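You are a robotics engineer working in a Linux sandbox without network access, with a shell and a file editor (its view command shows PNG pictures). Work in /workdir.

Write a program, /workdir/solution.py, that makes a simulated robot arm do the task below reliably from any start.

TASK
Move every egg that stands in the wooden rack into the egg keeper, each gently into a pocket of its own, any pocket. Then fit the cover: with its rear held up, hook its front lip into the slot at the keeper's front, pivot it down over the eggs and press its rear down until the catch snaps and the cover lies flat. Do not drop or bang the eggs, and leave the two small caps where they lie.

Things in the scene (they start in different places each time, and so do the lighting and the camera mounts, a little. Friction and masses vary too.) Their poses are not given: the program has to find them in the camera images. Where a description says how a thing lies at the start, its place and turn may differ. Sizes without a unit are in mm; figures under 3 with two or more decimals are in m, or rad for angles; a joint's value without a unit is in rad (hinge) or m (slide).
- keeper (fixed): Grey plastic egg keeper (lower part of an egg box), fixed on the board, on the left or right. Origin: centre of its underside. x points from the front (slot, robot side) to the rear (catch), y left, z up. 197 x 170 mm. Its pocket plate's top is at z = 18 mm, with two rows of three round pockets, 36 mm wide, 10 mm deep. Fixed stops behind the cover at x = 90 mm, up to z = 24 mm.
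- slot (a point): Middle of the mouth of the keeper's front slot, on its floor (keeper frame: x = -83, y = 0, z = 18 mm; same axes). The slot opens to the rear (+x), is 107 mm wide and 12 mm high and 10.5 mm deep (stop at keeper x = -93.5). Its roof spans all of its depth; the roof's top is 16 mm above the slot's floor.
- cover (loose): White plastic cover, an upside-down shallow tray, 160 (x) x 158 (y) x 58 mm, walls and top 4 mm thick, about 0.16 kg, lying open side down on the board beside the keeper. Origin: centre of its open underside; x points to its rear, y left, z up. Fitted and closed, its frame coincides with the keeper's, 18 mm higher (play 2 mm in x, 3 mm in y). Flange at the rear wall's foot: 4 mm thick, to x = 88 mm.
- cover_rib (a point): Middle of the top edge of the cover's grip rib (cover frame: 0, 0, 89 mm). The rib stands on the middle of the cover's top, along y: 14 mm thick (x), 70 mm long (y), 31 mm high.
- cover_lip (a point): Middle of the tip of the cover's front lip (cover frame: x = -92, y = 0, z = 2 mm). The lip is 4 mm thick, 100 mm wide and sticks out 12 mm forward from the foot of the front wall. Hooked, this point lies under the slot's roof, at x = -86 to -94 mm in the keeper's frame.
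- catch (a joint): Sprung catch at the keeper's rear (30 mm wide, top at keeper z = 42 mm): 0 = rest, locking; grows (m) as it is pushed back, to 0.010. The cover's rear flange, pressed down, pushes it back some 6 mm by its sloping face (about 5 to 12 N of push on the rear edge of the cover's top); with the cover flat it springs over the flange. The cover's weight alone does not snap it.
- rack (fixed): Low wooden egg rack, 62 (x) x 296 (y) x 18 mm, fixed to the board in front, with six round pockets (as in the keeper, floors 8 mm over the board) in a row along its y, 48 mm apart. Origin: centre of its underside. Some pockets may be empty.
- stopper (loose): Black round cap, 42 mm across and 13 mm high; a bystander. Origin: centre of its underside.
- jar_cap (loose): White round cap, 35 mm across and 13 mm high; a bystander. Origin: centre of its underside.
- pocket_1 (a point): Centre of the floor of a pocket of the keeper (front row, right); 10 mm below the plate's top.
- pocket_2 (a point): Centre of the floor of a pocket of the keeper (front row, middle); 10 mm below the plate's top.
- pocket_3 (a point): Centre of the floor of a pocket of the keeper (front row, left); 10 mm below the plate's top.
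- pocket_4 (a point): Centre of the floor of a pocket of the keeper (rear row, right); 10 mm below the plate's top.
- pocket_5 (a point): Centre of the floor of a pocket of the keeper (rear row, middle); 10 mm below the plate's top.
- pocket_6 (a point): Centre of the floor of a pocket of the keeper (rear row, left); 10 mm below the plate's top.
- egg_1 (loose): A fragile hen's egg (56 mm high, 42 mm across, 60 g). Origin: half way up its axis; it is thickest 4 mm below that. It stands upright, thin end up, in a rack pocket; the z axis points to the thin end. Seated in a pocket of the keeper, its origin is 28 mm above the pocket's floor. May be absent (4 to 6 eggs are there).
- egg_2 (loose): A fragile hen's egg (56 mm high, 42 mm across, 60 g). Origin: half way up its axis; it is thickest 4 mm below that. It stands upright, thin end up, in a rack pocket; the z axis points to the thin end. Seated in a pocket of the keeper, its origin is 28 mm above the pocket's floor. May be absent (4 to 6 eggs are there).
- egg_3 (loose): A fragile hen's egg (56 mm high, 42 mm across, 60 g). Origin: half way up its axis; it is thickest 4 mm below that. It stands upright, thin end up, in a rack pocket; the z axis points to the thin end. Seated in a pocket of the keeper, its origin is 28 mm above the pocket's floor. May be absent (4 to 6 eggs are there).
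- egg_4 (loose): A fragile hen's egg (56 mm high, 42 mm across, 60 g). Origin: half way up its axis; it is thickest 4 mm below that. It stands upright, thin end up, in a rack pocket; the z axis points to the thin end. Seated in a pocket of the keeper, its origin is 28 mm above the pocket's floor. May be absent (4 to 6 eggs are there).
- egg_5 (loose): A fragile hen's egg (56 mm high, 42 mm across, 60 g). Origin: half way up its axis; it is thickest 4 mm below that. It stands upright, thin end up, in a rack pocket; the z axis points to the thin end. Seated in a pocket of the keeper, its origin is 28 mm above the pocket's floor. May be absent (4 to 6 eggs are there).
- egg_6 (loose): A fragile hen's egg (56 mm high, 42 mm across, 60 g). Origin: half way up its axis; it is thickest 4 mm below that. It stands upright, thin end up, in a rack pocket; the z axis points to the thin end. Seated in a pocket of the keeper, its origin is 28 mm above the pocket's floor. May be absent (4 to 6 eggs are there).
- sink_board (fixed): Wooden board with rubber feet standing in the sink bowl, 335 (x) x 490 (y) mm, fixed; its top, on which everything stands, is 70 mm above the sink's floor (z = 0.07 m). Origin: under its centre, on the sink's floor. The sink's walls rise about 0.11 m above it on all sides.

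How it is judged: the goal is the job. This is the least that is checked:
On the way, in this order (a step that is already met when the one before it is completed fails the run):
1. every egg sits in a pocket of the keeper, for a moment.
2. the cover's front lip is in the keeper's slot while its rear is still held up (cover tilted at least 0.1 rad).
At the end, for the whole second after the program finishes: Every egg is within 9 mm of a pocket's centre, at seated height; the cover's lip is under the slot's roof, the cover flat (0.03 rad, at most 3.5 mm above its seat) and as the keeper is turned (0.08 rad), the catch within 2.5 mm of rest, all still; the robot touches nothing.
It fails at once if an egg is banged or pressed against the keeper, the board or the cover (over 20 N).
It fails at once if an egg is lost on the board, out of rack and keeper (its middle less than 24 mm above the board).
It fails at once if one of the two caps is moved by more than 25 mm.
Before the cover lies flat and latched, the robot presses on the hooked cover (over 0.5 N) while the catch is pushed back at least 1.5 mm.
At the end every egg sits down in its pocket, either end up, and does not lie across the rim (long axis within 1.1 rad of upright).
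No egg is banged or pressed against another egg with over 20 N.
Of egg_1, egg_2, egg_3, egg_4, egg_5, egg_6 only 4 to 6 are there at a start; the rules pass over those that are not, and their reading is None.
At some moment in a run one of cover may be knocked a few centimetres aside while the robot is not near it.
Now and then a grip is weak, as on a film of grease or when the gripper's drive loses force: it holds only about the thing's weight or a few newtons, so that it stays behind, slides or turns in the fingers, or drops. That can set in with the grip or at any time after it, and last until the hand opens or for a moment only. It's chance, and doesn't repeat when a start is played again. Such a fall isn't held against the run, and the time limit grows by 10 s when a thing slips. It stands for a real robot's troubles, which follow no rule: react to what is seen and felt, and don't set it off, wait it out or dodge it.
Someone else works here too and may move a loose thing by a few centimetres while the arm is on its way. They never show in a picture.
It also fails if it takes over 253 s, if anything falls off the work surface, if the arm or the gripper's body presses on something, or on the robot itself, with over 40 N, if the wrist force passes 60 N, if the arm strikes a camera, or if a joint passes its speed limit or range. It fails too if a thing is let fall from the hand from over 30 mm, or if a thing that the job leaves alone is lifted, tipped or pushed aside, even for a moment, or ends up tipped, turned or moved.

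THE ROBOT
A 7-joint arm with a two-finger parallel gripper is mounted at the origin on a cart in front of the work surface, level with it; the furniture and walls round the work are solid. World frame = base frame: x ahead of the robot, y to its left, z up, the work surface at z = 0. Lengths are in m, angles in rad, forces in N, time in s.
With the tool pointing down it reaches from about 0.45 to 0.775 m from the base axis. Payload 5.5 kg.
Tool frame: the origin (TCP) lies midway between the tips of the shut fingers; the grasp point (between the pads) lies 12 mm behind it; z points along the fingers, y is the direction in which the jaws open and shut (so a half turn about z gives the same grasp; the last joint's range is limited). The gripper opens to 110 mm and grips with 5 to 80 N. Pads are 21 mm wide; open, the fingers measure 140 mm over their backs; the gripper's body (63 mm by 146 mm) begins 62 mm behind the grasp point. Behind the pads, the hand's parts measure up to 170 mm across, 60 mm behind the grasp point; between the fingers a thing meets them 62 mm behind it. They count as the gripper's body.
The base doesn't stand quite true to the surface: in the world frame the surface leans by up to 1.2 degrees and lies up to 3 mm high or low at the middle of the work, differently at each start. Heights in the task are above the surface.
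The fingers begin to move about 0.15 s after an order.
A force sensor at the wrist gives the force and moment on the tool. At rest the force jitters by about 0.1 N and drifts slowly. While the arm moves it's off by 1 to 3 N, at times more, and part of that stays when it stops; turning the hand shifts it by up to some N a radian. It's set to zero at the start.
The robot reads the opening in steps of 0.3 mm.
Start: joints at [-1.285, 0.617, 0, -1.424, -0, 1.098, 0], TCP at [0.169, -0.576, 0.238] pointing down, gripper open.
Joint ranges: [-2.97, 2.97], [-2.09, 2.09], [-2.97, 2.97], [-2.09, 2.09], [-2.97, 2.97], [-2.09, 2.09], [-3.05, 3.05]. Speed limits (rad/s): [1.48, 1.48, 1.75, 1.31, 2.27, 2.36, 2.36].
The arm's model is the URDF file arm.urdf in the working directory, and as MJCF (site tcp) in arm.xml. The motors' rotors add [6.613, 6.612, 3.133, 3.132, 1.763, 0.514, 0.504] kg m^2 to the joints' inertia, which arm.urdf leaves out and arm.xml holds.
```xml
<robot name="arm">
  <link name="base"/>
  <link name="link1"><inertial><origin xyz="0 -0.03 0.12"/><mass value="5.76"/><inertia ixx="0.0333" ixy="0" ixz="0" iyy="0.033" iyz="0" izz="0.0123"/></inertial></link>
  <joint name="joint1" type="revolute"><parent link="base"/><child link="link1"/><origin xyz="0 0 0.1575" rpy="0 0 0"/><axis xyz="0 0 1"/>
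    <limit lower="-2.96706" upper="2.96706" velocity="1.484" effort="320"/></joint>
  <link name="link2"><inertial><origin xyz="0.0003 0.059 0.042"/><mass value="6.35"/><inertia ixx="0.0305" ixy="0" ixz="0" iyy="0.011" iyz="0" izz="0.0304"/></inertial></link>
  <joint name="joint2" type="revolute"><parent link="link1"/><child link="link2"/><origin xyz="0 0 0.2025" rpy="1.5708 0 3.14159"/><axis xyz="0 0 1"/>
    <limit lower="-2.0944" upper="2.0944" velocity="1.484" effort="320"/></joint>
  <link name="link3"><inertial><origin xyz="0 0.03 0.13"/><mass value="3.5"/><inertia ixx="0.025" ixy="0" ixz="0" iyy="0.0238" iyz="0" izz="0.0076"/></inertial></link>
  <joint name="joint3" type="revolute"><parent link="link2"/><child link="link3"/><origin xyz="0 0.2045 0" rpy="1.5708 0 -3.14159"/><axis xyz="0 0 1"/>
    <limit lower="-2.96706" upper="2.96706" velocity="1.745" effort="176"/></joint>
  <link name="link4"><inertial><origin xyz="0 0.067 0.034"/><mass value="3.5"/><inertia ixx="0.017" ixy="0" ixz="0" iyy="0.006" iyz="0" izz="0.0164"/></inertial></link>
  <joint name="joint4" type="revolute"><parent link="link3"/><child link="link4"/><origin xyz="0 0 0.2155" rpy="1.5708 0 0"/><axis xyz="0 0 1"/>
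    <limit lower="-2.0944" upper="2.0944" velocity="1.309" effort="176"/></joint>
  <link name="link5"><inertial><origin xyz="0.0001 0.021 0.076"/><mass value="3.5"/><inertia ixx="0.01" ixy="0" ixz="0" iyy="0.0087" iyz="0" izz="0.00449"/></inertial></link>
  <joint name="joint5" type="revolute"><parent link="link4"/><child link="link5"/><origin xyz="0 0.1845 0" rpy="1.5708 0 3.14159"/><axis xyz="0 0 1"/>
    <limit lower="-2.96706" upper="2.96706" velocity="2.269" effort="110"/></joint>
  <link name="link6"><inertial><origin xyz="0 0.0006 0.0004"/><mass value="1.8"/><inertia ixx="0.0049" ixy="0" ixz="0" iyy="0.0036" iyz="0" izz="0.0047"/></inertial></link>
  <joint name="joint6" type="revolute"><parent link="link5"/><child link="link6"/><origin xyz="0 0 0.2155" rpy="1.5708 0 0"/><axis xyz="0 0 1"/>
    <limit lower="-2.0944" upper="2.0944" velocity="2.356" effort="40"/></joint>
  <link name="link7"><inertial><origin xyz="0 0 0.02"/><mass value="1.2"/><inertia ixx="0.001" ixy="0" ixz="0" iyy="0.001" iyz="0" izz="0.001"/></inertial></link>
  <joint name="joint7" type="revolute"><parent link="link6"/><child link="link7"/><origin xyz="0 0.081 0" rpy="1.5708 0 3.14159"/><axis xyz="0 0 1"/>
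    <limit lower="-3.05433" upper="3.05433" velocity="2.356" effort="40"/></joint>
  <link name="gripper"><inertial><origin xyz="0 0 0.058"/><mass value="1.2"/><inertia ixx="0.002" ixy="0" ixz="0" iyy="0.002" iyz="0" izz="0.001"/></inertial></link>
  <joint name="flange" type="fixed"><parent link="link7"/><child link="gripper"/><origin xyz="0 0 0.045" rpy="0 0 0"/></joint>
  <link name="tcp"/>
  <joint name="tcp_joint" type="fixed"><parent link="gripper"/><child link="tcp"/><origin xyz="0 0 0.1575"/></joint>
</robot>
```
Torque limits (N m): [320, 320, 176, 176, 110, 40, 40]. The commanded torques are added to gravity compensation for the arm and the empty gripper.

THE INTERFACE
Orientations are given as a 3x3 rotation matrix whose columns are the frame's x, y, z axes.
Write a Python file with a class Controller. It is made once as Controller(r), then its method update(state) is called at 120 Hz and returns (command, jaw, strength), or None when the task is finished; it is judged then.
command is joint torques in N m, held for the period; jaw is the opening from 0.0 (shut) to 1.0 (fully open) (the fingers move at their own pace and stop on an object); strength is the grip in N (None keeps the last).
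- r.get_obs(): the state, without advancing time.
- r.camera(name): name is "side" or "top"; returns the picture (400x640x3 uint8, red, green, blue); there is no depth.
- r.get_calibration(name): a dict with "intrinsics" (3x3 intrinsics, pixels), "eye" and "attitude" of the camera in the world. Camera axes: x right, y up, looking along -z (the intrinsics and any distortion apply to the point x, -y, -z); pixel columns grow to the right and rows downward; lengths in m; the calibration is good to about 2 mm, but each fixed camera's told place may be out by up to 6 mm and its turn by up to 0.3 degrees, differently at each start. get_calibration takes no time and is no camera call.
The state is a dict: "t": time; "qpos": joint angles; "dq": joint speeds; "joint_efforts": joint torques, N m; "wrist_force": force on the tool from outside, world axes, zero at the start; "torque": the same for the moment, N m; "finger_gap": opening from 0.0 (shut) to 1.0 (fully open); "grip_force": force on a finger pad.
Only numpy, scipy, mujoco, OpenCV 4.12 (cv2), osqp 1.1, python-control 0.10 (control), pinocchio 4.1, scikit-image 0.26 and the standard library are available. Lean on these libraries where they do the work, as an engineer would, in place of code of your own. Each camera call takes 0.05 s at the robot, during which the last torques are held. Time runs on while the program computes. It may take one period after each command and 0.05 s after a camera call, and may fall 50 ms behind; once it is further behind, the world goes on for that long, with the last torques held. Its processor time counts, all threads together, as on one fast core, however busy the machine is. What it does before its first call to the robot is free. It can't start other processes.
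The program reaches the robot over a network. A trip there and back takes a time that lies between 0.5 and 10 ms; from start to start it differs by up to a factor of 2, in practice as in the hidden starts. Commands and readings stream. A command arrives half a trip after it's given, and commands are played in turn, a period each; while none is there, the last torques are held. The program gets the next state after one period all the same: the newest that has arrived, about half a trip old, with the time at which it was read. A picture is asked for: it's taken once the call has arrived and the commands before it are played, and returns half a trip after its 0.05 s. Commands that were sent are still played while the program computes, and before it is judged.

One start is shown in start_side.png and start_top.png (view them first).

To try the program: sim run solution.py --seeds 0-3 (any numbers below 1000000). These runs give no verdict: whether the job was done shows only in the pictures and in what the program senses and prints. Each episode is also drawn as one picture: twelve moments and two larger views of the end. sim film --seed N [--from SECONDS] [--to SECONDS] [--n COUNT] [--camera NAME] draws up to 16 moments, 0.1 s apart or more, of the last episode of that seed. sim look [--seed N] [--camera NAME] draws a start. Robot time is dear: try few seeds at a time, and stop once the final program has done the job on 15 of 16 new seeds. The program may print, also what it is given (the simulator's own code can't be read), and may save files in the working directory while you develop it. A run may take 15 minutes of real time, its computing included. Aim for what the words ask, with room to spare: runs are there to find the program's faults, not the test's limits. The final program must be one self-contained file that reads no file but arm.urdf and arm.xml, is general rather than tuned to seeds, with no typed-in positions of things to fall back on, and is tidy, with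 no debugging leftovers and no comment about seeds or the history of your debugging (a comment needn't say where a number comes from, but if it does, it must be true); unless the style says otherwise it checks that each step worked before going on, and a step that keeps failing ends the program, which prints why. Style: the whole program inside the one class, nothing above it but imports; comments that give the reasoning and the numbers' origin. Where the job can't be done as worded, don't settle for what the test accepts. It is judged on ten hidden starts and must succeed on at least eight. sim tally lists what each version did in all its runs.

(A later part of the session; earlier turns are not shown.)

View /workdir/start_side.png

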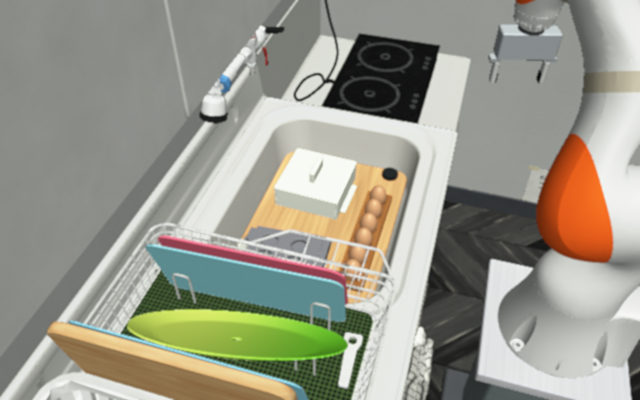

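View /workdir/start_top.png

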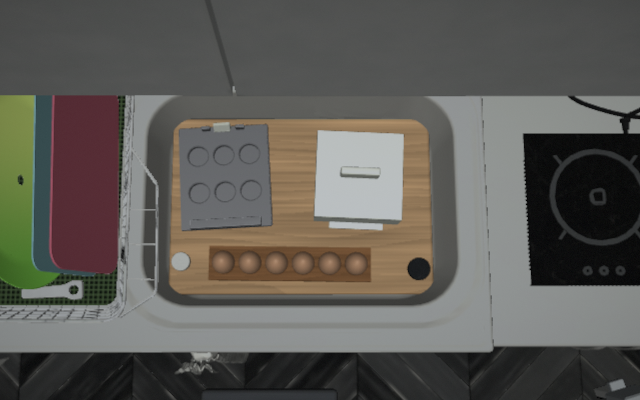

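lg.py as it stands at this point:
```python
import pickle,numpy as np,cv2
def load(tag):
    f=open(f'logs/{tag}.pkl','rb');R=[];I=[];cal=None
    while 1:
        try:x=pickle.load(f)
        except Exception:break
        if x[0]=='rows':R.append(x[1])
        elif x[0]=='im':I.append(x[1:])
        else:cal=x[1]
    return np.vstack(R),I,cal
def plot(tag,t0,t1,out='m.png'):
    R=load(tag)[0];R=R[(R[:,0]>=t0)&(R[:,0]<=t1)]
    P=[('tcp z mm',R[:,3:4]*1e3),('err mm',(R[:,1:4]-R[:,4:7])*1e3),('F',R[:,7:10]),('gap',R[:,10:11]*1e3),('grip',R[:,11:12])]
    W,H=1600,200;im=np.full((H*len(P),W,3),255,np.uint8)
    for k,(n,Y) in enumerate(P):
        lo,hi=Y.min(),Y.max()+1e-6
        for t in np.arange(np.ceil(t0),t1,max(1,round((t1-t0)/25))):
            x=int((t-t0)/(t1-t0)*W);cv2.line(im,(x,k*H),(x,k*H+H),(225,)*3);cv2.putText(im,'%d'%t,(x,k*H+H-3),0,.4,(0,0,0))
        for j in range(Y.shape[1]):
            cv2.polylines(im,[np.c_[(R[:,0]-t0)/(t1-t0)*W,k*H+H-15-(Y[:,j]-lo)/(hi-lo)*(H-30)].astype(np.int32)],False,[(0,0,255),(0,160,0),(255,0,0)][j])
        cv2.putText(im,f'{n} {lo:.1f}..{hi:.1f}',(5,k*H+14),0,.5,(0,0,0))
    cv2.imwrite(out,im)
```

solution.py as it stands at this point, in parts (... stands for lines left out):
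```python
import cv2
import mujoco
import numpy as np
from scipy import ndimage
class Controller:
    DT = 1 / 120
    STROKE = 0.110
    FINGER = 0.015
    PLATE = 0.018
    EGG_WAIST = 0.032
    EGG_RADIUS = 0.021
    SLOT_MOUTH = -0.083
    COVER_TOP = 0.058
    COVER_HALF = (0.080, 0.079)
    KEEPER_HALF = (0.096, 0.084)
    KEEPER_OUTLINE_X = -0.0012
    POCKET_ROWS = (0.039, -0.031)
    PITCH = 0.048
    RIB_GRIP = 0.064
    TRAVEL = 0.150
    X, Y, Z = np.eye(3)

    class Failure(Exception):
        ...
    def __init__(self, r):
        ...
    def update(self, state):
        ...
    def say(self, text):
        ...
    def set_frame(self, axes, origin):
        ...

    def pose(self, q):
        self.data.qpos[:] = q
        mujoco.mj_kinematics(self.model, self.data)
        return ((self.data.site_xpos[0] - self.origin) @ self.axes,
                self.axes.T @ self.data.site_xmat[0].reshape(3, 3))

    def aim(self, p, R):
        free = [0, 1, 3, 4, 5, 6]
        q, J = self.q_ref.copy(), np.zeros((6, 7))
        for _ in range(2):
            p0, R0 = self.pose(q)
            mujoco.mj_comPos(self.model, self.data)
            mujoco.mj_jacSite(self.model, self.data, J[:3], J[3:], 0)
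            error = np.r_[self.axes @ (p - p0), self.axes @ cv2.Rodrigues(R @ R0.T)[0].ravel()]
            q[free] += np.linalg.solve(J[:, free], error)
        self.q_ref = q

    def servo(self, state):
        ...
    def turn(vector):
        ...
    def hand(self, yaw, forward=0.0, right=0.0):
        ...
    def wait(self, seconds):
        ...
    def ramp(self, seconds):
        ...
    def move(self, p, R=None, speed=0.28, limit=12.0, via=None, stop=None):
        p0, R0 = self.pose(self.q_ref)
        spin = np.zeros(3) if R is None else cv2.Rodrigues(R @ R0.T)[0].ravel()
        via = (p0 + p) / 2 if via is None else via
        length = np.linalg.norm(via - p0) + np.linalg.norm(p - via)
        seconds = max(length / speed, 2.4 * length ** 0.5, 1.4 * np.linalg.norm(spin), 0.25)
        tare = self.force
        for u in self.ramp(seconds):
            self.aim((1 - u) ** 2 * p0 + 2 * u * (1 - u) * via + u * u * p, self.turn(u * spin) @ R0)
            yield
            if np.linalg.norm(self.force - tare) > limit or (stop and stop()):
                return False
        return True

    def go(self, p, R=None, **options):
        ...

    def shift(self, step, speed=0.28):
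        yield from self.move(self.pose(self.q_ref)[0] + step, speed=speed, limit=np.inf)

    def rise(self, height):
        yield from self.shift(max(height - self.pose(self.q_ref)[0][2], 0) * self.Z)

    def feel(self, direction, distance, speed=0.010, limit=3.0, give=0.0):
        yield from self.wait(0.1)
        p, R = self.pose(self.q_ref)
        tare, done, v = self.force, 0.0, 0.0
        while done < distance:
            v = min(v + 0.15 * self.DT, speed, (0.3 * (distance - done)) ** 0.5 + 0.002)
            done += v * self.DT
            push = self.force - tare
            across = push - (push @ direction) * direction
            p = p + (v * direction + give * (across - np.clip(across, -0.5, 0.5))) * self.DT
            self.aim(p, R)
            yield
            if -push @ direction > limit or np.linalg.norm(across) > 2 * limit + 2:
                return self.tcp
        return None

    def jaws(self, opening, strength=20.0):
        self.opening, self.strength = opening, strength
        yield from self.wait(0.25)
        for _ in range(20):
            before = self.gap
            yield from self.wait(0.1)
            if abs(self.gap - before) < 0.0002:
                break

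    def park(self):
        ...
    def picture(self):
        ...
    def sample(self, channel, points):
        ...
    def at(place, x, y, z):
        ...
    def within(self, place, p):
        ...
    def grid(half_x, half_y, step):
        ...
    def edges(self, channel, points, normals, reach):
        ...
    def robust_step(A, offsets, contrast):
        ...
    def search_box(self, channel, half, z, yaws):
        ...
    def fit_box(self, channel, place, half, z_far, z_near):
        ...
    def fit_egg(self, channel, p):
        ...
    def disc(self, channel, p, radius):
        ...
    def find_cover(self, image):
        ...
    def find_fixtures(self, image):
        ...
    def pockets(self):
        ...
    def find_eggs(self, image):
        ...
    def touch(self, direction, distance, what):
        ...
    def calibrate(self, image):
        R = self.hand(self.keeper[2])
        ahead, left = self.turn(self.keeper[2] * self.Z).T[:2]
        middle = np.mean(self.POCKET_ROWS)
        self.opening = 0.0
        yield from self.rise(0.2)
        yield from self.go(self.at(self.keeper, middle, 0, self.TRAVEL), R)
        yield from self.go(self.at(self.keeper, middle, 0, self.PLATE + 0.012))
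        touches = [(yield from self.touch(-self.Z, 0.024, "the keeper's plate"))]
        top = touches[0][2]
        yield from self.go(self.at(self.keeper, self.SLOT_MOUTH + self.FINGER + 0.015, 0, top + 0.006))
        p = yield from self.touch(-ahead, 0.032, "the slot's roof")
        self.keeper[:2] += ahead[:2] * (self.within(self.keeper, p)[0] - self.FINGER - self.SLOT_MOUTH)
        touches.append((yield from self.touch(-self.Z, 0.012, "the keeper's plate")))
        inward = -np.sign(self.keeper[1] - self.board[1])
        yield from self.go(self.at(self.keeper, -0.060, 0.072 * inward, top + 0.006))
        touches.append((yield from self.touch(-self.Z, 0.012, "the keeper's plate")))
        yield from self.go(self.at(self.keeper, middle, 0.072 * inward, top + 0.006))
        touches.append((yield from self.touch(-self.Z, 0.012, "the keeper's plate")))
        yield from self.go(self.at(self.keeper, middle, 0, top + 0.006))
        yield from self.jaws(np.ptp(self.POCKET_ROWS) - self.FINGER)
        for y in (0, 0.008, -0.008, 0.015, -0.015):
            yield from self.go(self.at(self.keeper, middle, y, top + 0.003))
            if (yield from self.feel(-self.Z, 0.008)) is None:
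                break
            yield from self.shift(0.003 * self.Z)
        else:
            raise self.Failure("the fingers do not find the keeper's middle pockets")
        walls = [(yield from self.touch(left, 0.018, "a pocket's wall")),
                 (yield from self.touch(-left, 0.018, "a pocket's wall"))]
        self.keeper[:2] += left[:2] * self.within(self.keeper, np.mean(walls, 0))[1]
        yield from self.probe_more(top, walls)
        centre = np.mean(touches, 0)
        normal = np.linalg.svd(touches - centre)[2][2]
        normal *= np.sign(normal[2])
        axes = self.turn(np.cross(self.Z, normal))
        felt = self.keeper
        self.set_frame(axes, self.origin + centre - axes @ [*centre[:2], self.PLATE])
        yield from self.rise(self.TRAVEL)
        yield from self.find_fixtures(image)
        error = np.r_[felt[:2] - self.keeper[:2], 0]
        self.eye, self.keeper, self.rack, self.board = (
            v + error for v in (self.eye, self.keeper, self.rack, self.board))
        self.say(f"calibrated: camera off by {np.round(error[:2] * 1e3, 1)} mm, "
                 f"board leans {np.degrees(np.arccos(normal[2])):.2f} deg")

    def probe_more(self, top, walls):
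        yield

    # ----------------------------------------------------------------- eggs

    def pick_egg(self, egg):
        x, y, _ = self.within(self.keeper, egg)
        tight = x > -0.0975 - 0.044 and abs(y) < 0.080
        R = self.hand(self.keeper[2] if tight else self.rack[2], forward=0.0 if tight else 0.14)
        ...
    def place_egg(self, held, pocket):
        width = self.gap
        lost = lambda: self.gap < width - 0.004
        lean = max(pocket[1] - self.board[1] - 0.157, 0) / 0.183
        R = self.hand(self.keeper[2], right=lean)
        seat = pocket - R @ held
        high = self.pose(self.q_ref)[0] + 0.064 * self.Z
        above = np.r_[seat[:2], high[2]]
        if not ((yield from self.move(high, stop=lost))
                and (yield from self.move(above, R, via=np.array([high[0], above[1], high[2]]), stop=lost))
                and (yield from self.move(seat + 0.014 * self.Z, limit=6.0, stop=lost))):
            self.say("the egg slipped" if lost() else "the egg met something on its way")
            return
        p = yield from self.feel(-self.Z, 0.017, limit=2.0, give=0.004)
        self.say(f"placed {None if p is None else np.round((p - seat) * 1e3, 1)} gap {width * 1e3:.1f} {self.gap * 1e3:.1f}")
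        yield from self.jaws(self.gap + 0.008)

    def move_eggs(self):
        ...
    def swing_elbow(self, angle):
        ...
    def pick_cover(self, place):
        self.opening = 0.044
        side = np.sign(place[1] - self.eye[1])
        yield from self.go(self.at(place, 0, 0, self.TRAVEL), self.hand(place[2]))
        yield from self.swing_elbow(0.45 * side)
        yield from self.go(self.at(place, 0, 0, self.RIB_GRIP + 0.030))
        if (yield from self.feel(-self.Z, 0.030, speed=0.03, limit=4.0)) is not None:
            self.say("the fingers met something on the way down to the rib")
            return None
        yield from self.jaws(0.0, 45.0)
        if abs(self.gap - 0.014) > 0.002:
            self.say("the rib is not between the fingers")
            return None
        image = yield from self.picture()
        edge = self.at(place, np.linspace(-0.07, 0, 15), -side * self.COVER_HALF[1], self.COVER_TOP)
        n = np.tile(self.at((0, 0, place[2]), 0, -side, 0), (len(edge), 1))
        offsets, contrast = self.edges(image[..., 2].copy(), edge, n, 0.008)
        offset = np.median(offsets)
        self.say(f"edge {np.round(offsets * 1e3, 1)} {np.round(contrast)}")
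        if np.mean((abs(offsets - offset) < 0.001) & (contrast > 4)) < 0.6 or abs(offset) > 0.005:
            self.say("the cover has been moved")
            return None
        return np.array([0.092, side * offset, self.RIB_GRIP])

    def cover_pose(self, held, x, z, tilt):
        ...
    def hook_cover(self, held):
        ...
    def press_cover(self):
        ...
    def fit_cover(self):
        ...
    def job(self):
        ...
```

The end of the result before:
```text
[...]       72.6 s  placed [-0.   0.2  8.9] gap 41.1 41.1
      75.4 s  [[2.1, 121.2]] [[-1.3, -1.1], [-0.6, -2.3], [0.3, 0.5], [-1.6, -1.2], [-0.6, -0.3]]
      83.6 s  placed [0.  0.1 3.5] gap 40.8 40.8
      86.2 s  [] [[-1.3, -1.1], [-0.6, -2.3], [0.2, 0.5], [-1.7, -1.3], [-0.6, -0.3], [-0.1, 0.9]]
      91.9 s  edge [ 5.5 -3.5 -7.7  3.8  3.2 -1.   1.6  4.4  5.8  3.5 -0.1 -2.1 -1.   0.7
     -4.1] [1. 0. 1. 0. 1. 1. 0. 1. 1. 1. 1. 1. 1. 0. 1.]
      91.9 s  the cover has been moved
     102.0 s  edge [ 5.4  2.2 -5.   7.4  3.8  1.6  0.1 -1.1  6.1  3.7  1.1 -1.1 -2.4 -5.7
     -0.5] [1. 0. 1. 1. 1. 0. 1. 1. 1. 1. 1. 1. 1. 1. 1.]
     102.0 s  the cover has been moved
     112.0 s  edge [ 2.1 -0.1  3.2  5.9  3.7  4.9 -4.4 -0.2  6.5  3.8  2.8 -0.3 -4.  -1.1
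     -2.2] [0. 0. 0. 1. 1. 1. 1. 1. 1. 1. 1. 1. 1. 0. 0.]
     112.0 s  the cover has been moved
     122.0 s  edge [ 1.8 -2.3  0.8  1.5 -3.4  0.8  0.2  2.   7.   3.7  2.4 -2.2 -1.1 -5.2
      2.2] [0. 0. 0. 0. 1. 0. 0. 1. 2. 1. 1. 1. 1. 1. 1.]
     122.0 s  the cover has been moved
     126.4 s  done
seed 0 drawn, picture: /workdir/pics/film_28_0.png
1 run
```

```bash
cd /workdir; python -c "
from lg import *
R,I,c=load('32358548')
v=abs(np.diff(R[:,15:22],axis=0)/np.diff(R[:,:1],axis=0))/[1.48, 1.48, 1.75, 1.31, 2.27, 2.36, 2.36];print(v.max(0),R[v.argmax(0),0])
plot('32358548',20,45,'m2.png')
cv2.imwrite('m.png',np.hstack([cv2.resize(I[k][1][60:330,140:500,::-1],None,fx=2.3,fy=2.3) for k in (8,9)]))
"
```

View /workdir/m.png

View /workdir/m2.png

```text
[0.81890688 0.46912593 0.4052127  0.98047327 0.22893467 0.2250477
 0.55116559] [76.2167 28.9667 88.8917 28.975  98.925  66.8917  2.1   ]
```

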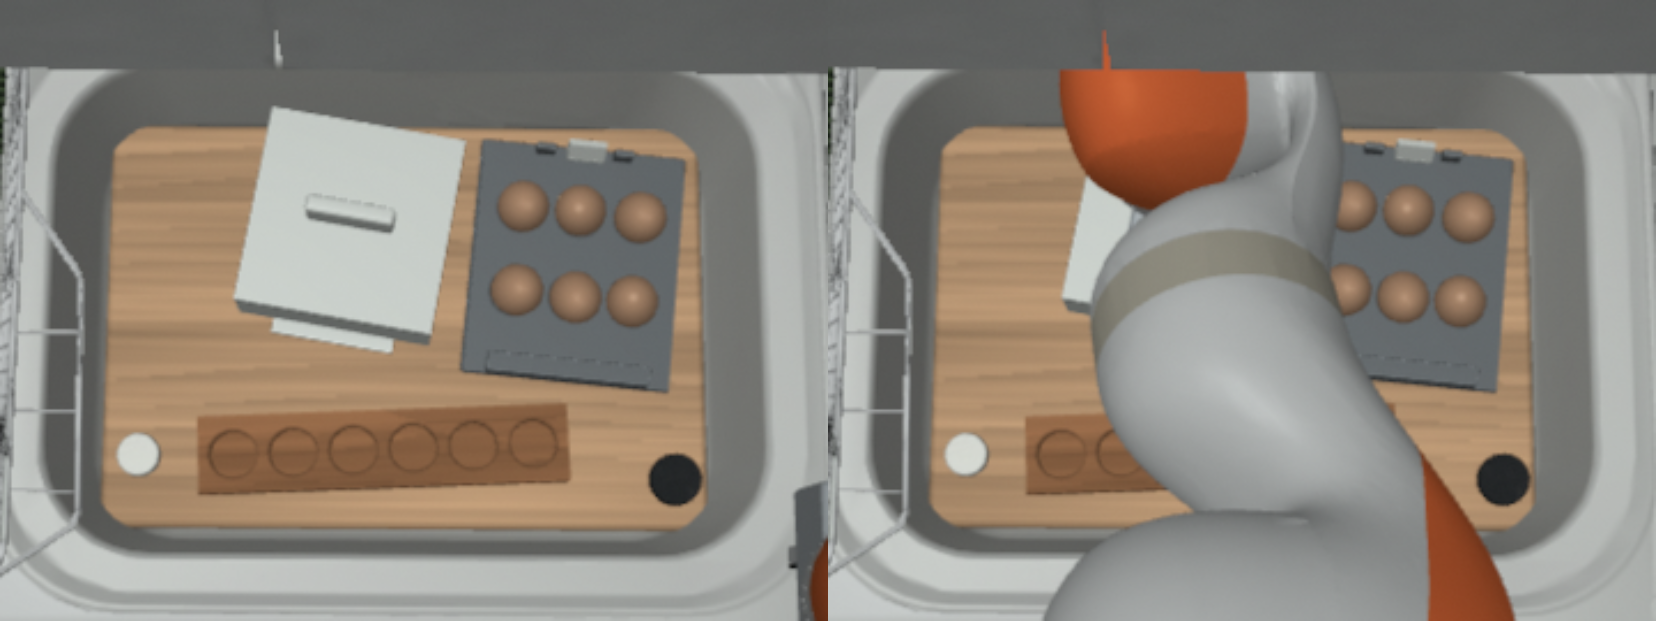

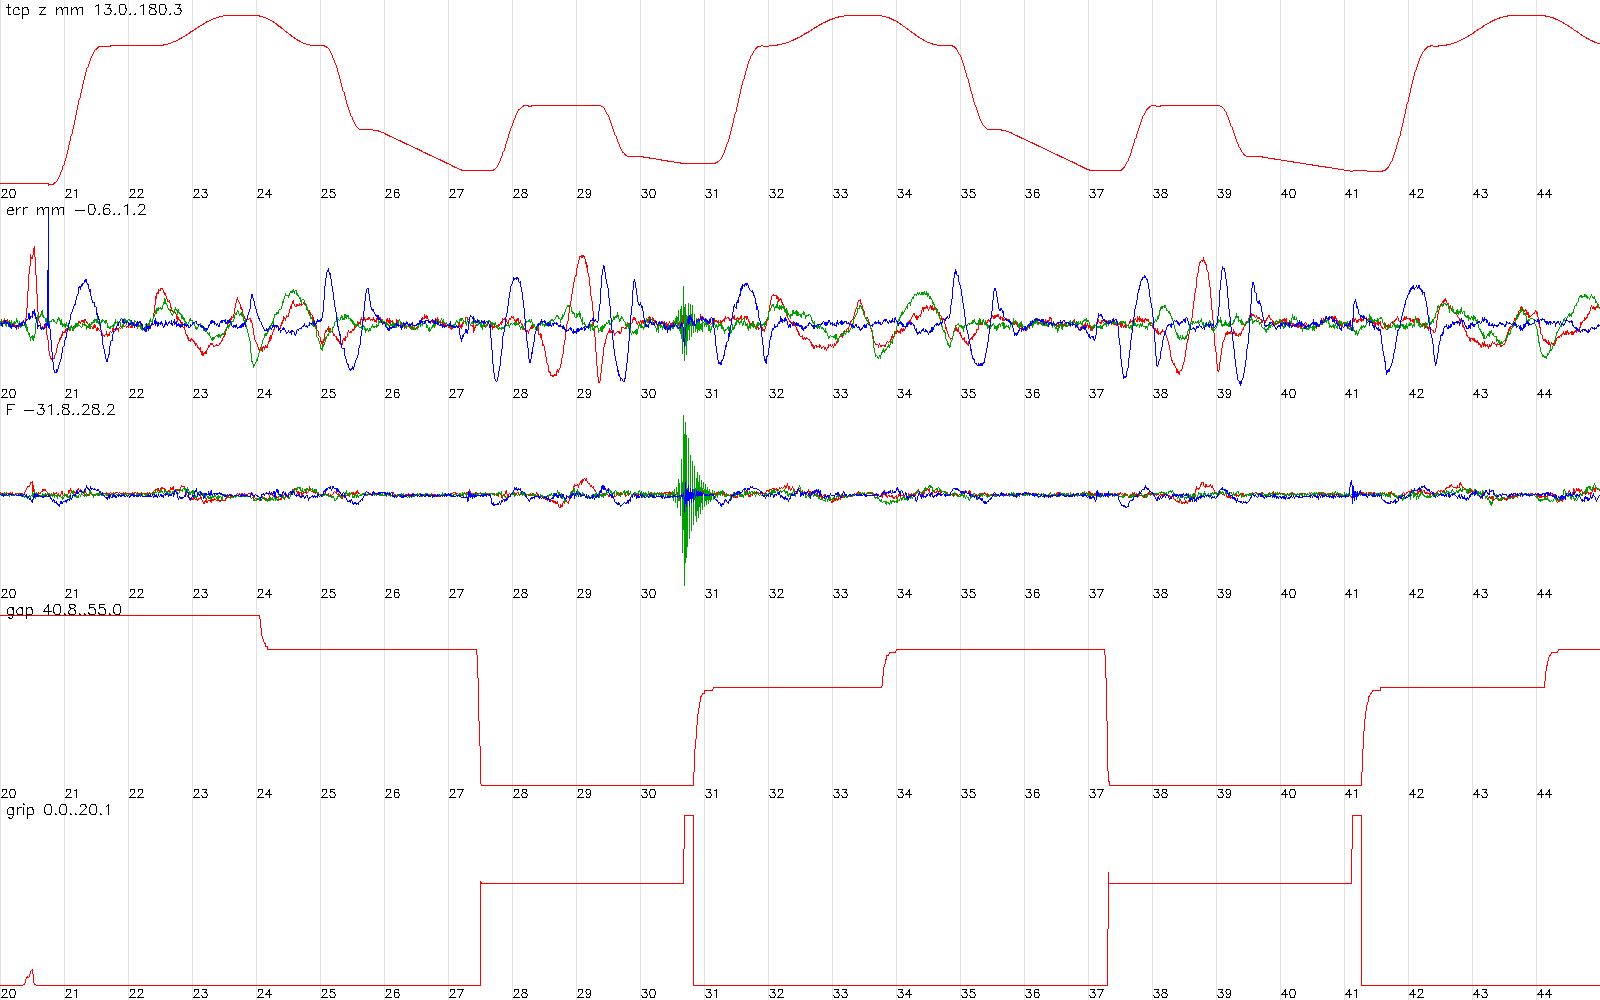

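```bash
cd /workdir; python - <<'E'
s=open('solution.py').read()
def rep(a,b):
    global s
    assert s.count(a)==1,(a,s.count(a)); s=s.replace(a,b)
rep("KEEPER_OUTLINE_X = -0.0012","KEEPER_OUTLINE_X = -0.0005")
rep("(0.039, -0.031)","(0.040, -0.030)")
rep("    X, Y, Z =","    SPEED_LIMITS = np.array([1.48, 1.48, 1.75, 1.31, 2.27, 2.36, 2.36])\n    X, Y, Z =")
rep('''    def aim(self, p, R):
        free = [0, 1, 3, 4, 5, 6]
        q, J = self.q_ref.copy(), np.zeros((6, 7))
''','''    def solve(self, p, R, q):
        free = [0, 1, 3, 4, 5, 6]
        q, J = q.copy(), np.zeros((6, 7))
''')
rep('''        self.q_ref = q
''','''        return q

    def aim(self, p, R):
        self.q_ref = self.solve(p, R, self.q_ref)
''')
rep('''        seconds = max(length / speed, 2.4 * length ** 0.5, 1.4 * np.linalg.norm(spin), 0.25)
        tare = self.force
        for u in self.ramp(seconds):
            self.aim((1 - u) ** 2 * p0 + 2 * u * (1 - u) * via + u * u * p, self.turn(u * spin) @ R0)
''','''
        def path(u):
            return (1 - u) ** 2 * p0 + 2 * u * (1 - u) * via + u * u * p, self.turn(u * spin) @ R0

        qs = [self.q_ref]
        for u in self.ramp(11.5 * self.DT):
            qs.append(self.solve(*path(u), qs[-1]))
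        for_joints = 12 * (abs(np.diff(qs, axis=0)) / self.SPEED_LIMITS).max() / 0.72
        tare = self.force
        for u in self.ramp(max(for_joints, length / speed, 2.6 * length ** 0.5, 0.25)):
            self.aim(*path(u))
''')
rep(", limit=3.0, give=0.0):",", limit=3.0):")
rep('''            p = p + (v * direction + give * (across - np.clip(across, -0.5, 0.5))) * self.DT
            self.aim(p, R)
''','''            self.aim(p + done * direction, R)
''')
rep("limit=2.0, give=0.004","limit=2.5")
rep('''    def jaws(self, opening, strength=20.0):
        self.opening, self.strength = opening, strength
''','''    def jaws(self, opening, strength=None):
        self.opening, self.strength = opening, strength or self.strength
''')
rep("self.swing_elbow(0.45 * side)","self.swing_elbow(-0.55 * side)")
a=s.index("        inward = -np.sign"); b=s.index("        yield from self.go(self.at(self.keeper, middle, 0, top + 0.006))")
s=s[:a]+s[b:]
rep('''        yield from self.probe_more(top, walls)
''','''        yield from self.rise(top + 0.006)
        yield from self.jaws(0.0)
        inward = -np.sign(self.keeper[1] - self.board[1])
        for x in (middle, -0.060):
            yield from self.go(self.at(self.keeper, x, 0.070 * inward, top + 0.005))
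            touches.append((yield from self.touch(-self.Z, 0.012, "the keeper's plate")))
''')
rep('''    def probe_more(self, top, walls):
        yield

''','')
open('solution.py','w').write(s)
E
cat solution.py devtail.txt > dev.py; sim run dev.py --seeds 1-2
```

```text
seed 1: ran (118.22 s)
  peaks (forces smoothed over 0.04 s; joint_speed as a share of its limit): {'wrist_N': 23.08, 'joint_speed': 0.74}; upsets: ['cover knocked at 35.9 s']
  printed:
    tag 34619662
      19.0 s  calibrated: camera off by [ 4.7 -6.4] mm, board leans 0.95 deg
      20.9 s  [[-1.9, -119.8], [1.3, -73.6], [-1.4, -22.4], [-1.0, 25.9], [-1.7, 70.6], [-1.5, 121.4]] []
      29.6 s  placed [ 0.   0.  -0.5] gap 41.4 41.4
      32.9 s  [[-1.9, -119.8], [1.3, -73.7], [-1.4, -22.5], [-0.9, 26.0], [-1.7, 70.6]] [[-1.9, 2.0]]
      40.9 s  placed [ 0.  -0.  -0.5] gap 41.6 41.6
      44.1 s  [[-1.9, -119.8], [1.3, -73.6], [-1.4, -22.4], [-1.1, 26.0]] [[-1.9, 1.9], [-1.7, -0.9]]
      52.8 s  placed None gap 41.4 40.8
      56.1 s  [[-1.9, -119.8], [1.3, -73.7], [-1.4, -22.4]] [[-1.9, 2.0], [-1.7, -1.0], [-1.2, 0.5]]
      64.0 s  placed [0.  0.1 2.1] gap 41.4 40.8
      67.2 s  [[-1.9, -119.8], [1.3, -73.6]] [[-1.9, 1.9], [-1.7, -0.9], [-1.2, 0.5], [0.9, 2.1]]
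      75.6 s  placed [ 0.1 -0.  -0.2] gap 41.1 41.1
      79.0 s  [[-1.9, -119.8]] [[-1.9, 1.9], [-1.7, -0.9], [-1.2, 0.5], [1.0, 2.1], [-1.2, -0.9]]
      87.3 s  placed [-0.   0.  -0.5] gap 41.6 41.6
      90.6 s  [] [[-1.9, 2.0], [-1.7, -1.0], [-1.2, 0.5], [1.0, 2.2], [-1.2, -0.9], [1.0, 0.1]]
      96.3 s  edge [-0.3 -0.3 -0.5 -0.5 -0.5 -0.4 -0.5 -0.2 -0.5 -0.5 -0.4 -0.4 -0.2 -0.3
     -0.5] [16. 16. 15. 15. 17. 17. 16. 16. 16. 16. 17. 17. 16. 15. 16.]
     103.2 s  lip floor -0.00028887172697107666
     105.1 s  lip x -0.09241223722540076 True
     107.8 s  pivot to 0.060 [-3.8 -0.6  1.9]
     113.4 s  pressed -0.7884060000149934
     114.4 s  check -0.4874690963126149
     116.9 s  done
seed 2: ran (105.41 s)
  peaks (forces smoothed over 0.04 s; joint_speed as a share of its limit): {'wrist_N': 22.31, 'joint_speed': 0.75}; upsets: ['cover was moved 19 mm at 15.9 s', 'cover knocked at 42.6 s']
  printed:
    tag 30409403
      19.8 s  calibrated: camera off by [-5.1 -1.8] mm, board leans 0.81 deg
      21.6 s  [[1.8, -120.9], [-0.3, -69.5], [1.8, 23.3], [2.4, 73.5], [2.1, 119.9]] []
      29.7 s  placed [ 0.  -0.  -0.2] gap 40.8 40.8
      32.7 s  [[-0.4, -69.5], [1.8, 23.3], [2.4, 73.6], [2.1, 120.0]] [[-0.8, -2.3]]
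      40.5 s  placed [ 0.  -0.  -0.4] gap 41.1 41.1
      43.5 s  [[1.8, 23.3], [2.4, 73.5], [2.1, 120.0]] [[-0.8, -2.2], [-1.0, -0.1]]
      52.0 s  placed [ 0.  -0.1 -0.2] gap 41.1 41.1
      55.0 s  [[2.4, 73.5], [2.1, 120.0]] [[-0.8, -2.2], [-1.0, -0.1], [-1.0, -2.2]]
      63.6 s  placed [ 0.  -0.  -0.1] gap 40.8 40.8
      66.5 s  [[2.1, 120.0]] [[-0.8, -2.2], [-1.0, -0.2], [-1.0, -2.2], [-0.6, 1.4]]
      74.7 s  placed [0.  0.  7.6] gap 40.8 40.1
      77.7 s  [] [[-0.8, -2.3], [-1.0, -0.1], [-1.0, -2.2], [-0.6, 1.4], [-1.6, -1.1]]
      83.8 s  edge [-0.2 -0.1 -0.   0.1  0.2  0.1  0.2  0.2  0.3  0.4  0.4  0.6  0.7  0.6
      0.1] [28. 27. 28. 29. 28. 25. 25. 24. 25. 22. 20. 20. 21. 19. 14.]
      90.8 s  lip floor -0.00023758921254150855
      92.6 s  lip x -0.09207241799311658 True
      95.3 s  pivot to 0.060 [-3.7  0.2  2.1]
     100.8 s  pressed -0.7186374240277377
     101.8 s  check -0.39480964396260143
     104.1 s  done
seed 1 drawn, picture: /workdir/pics/film_30_1.png
seed 2 drawn, picture: /workdir/pics/film_30_2.png
2 run
```

View /workdir/pics/film_30_1.png

```bash
cd /workdir; python -c "
from lg import *
plot('34619662',95,117,'m2.png');plot('30409403',68,78,'m3.png');plot('34619662',46,66,'m4.png')
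cv2.imwrite('m3.png',np.vstack([cv2.imread('m3.png'),cv2.imread('m4.png')]))
"; sim film --seed 2 --from 89 --to 101 --n 6 --camera side
```

View /workdir/m2.png

View /workdir/m3.png

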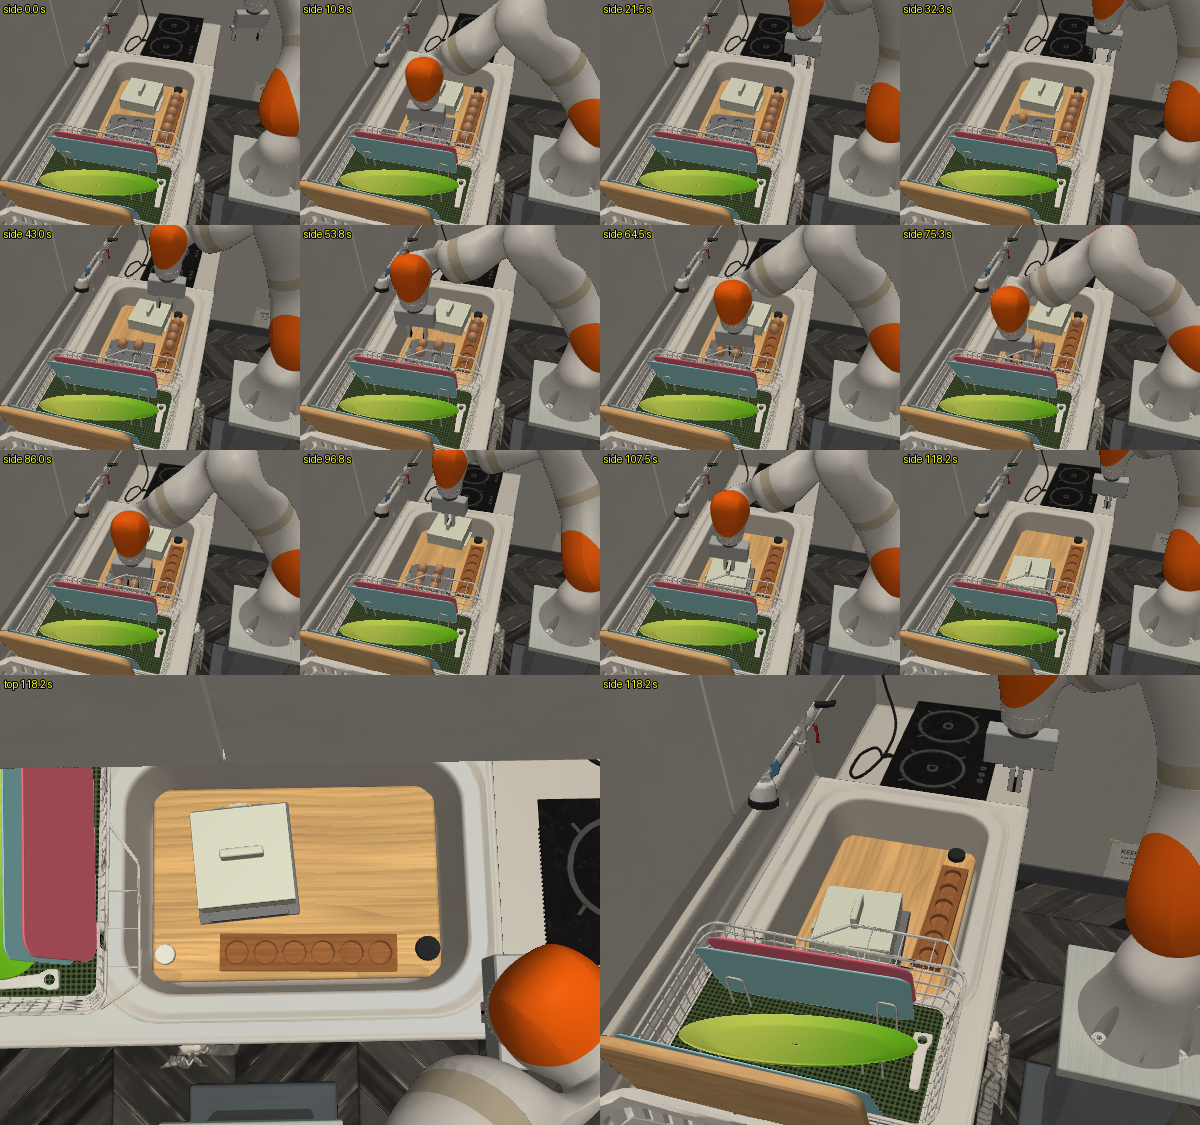

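```text
picture: /workdir/pics/part_2_2.png
```

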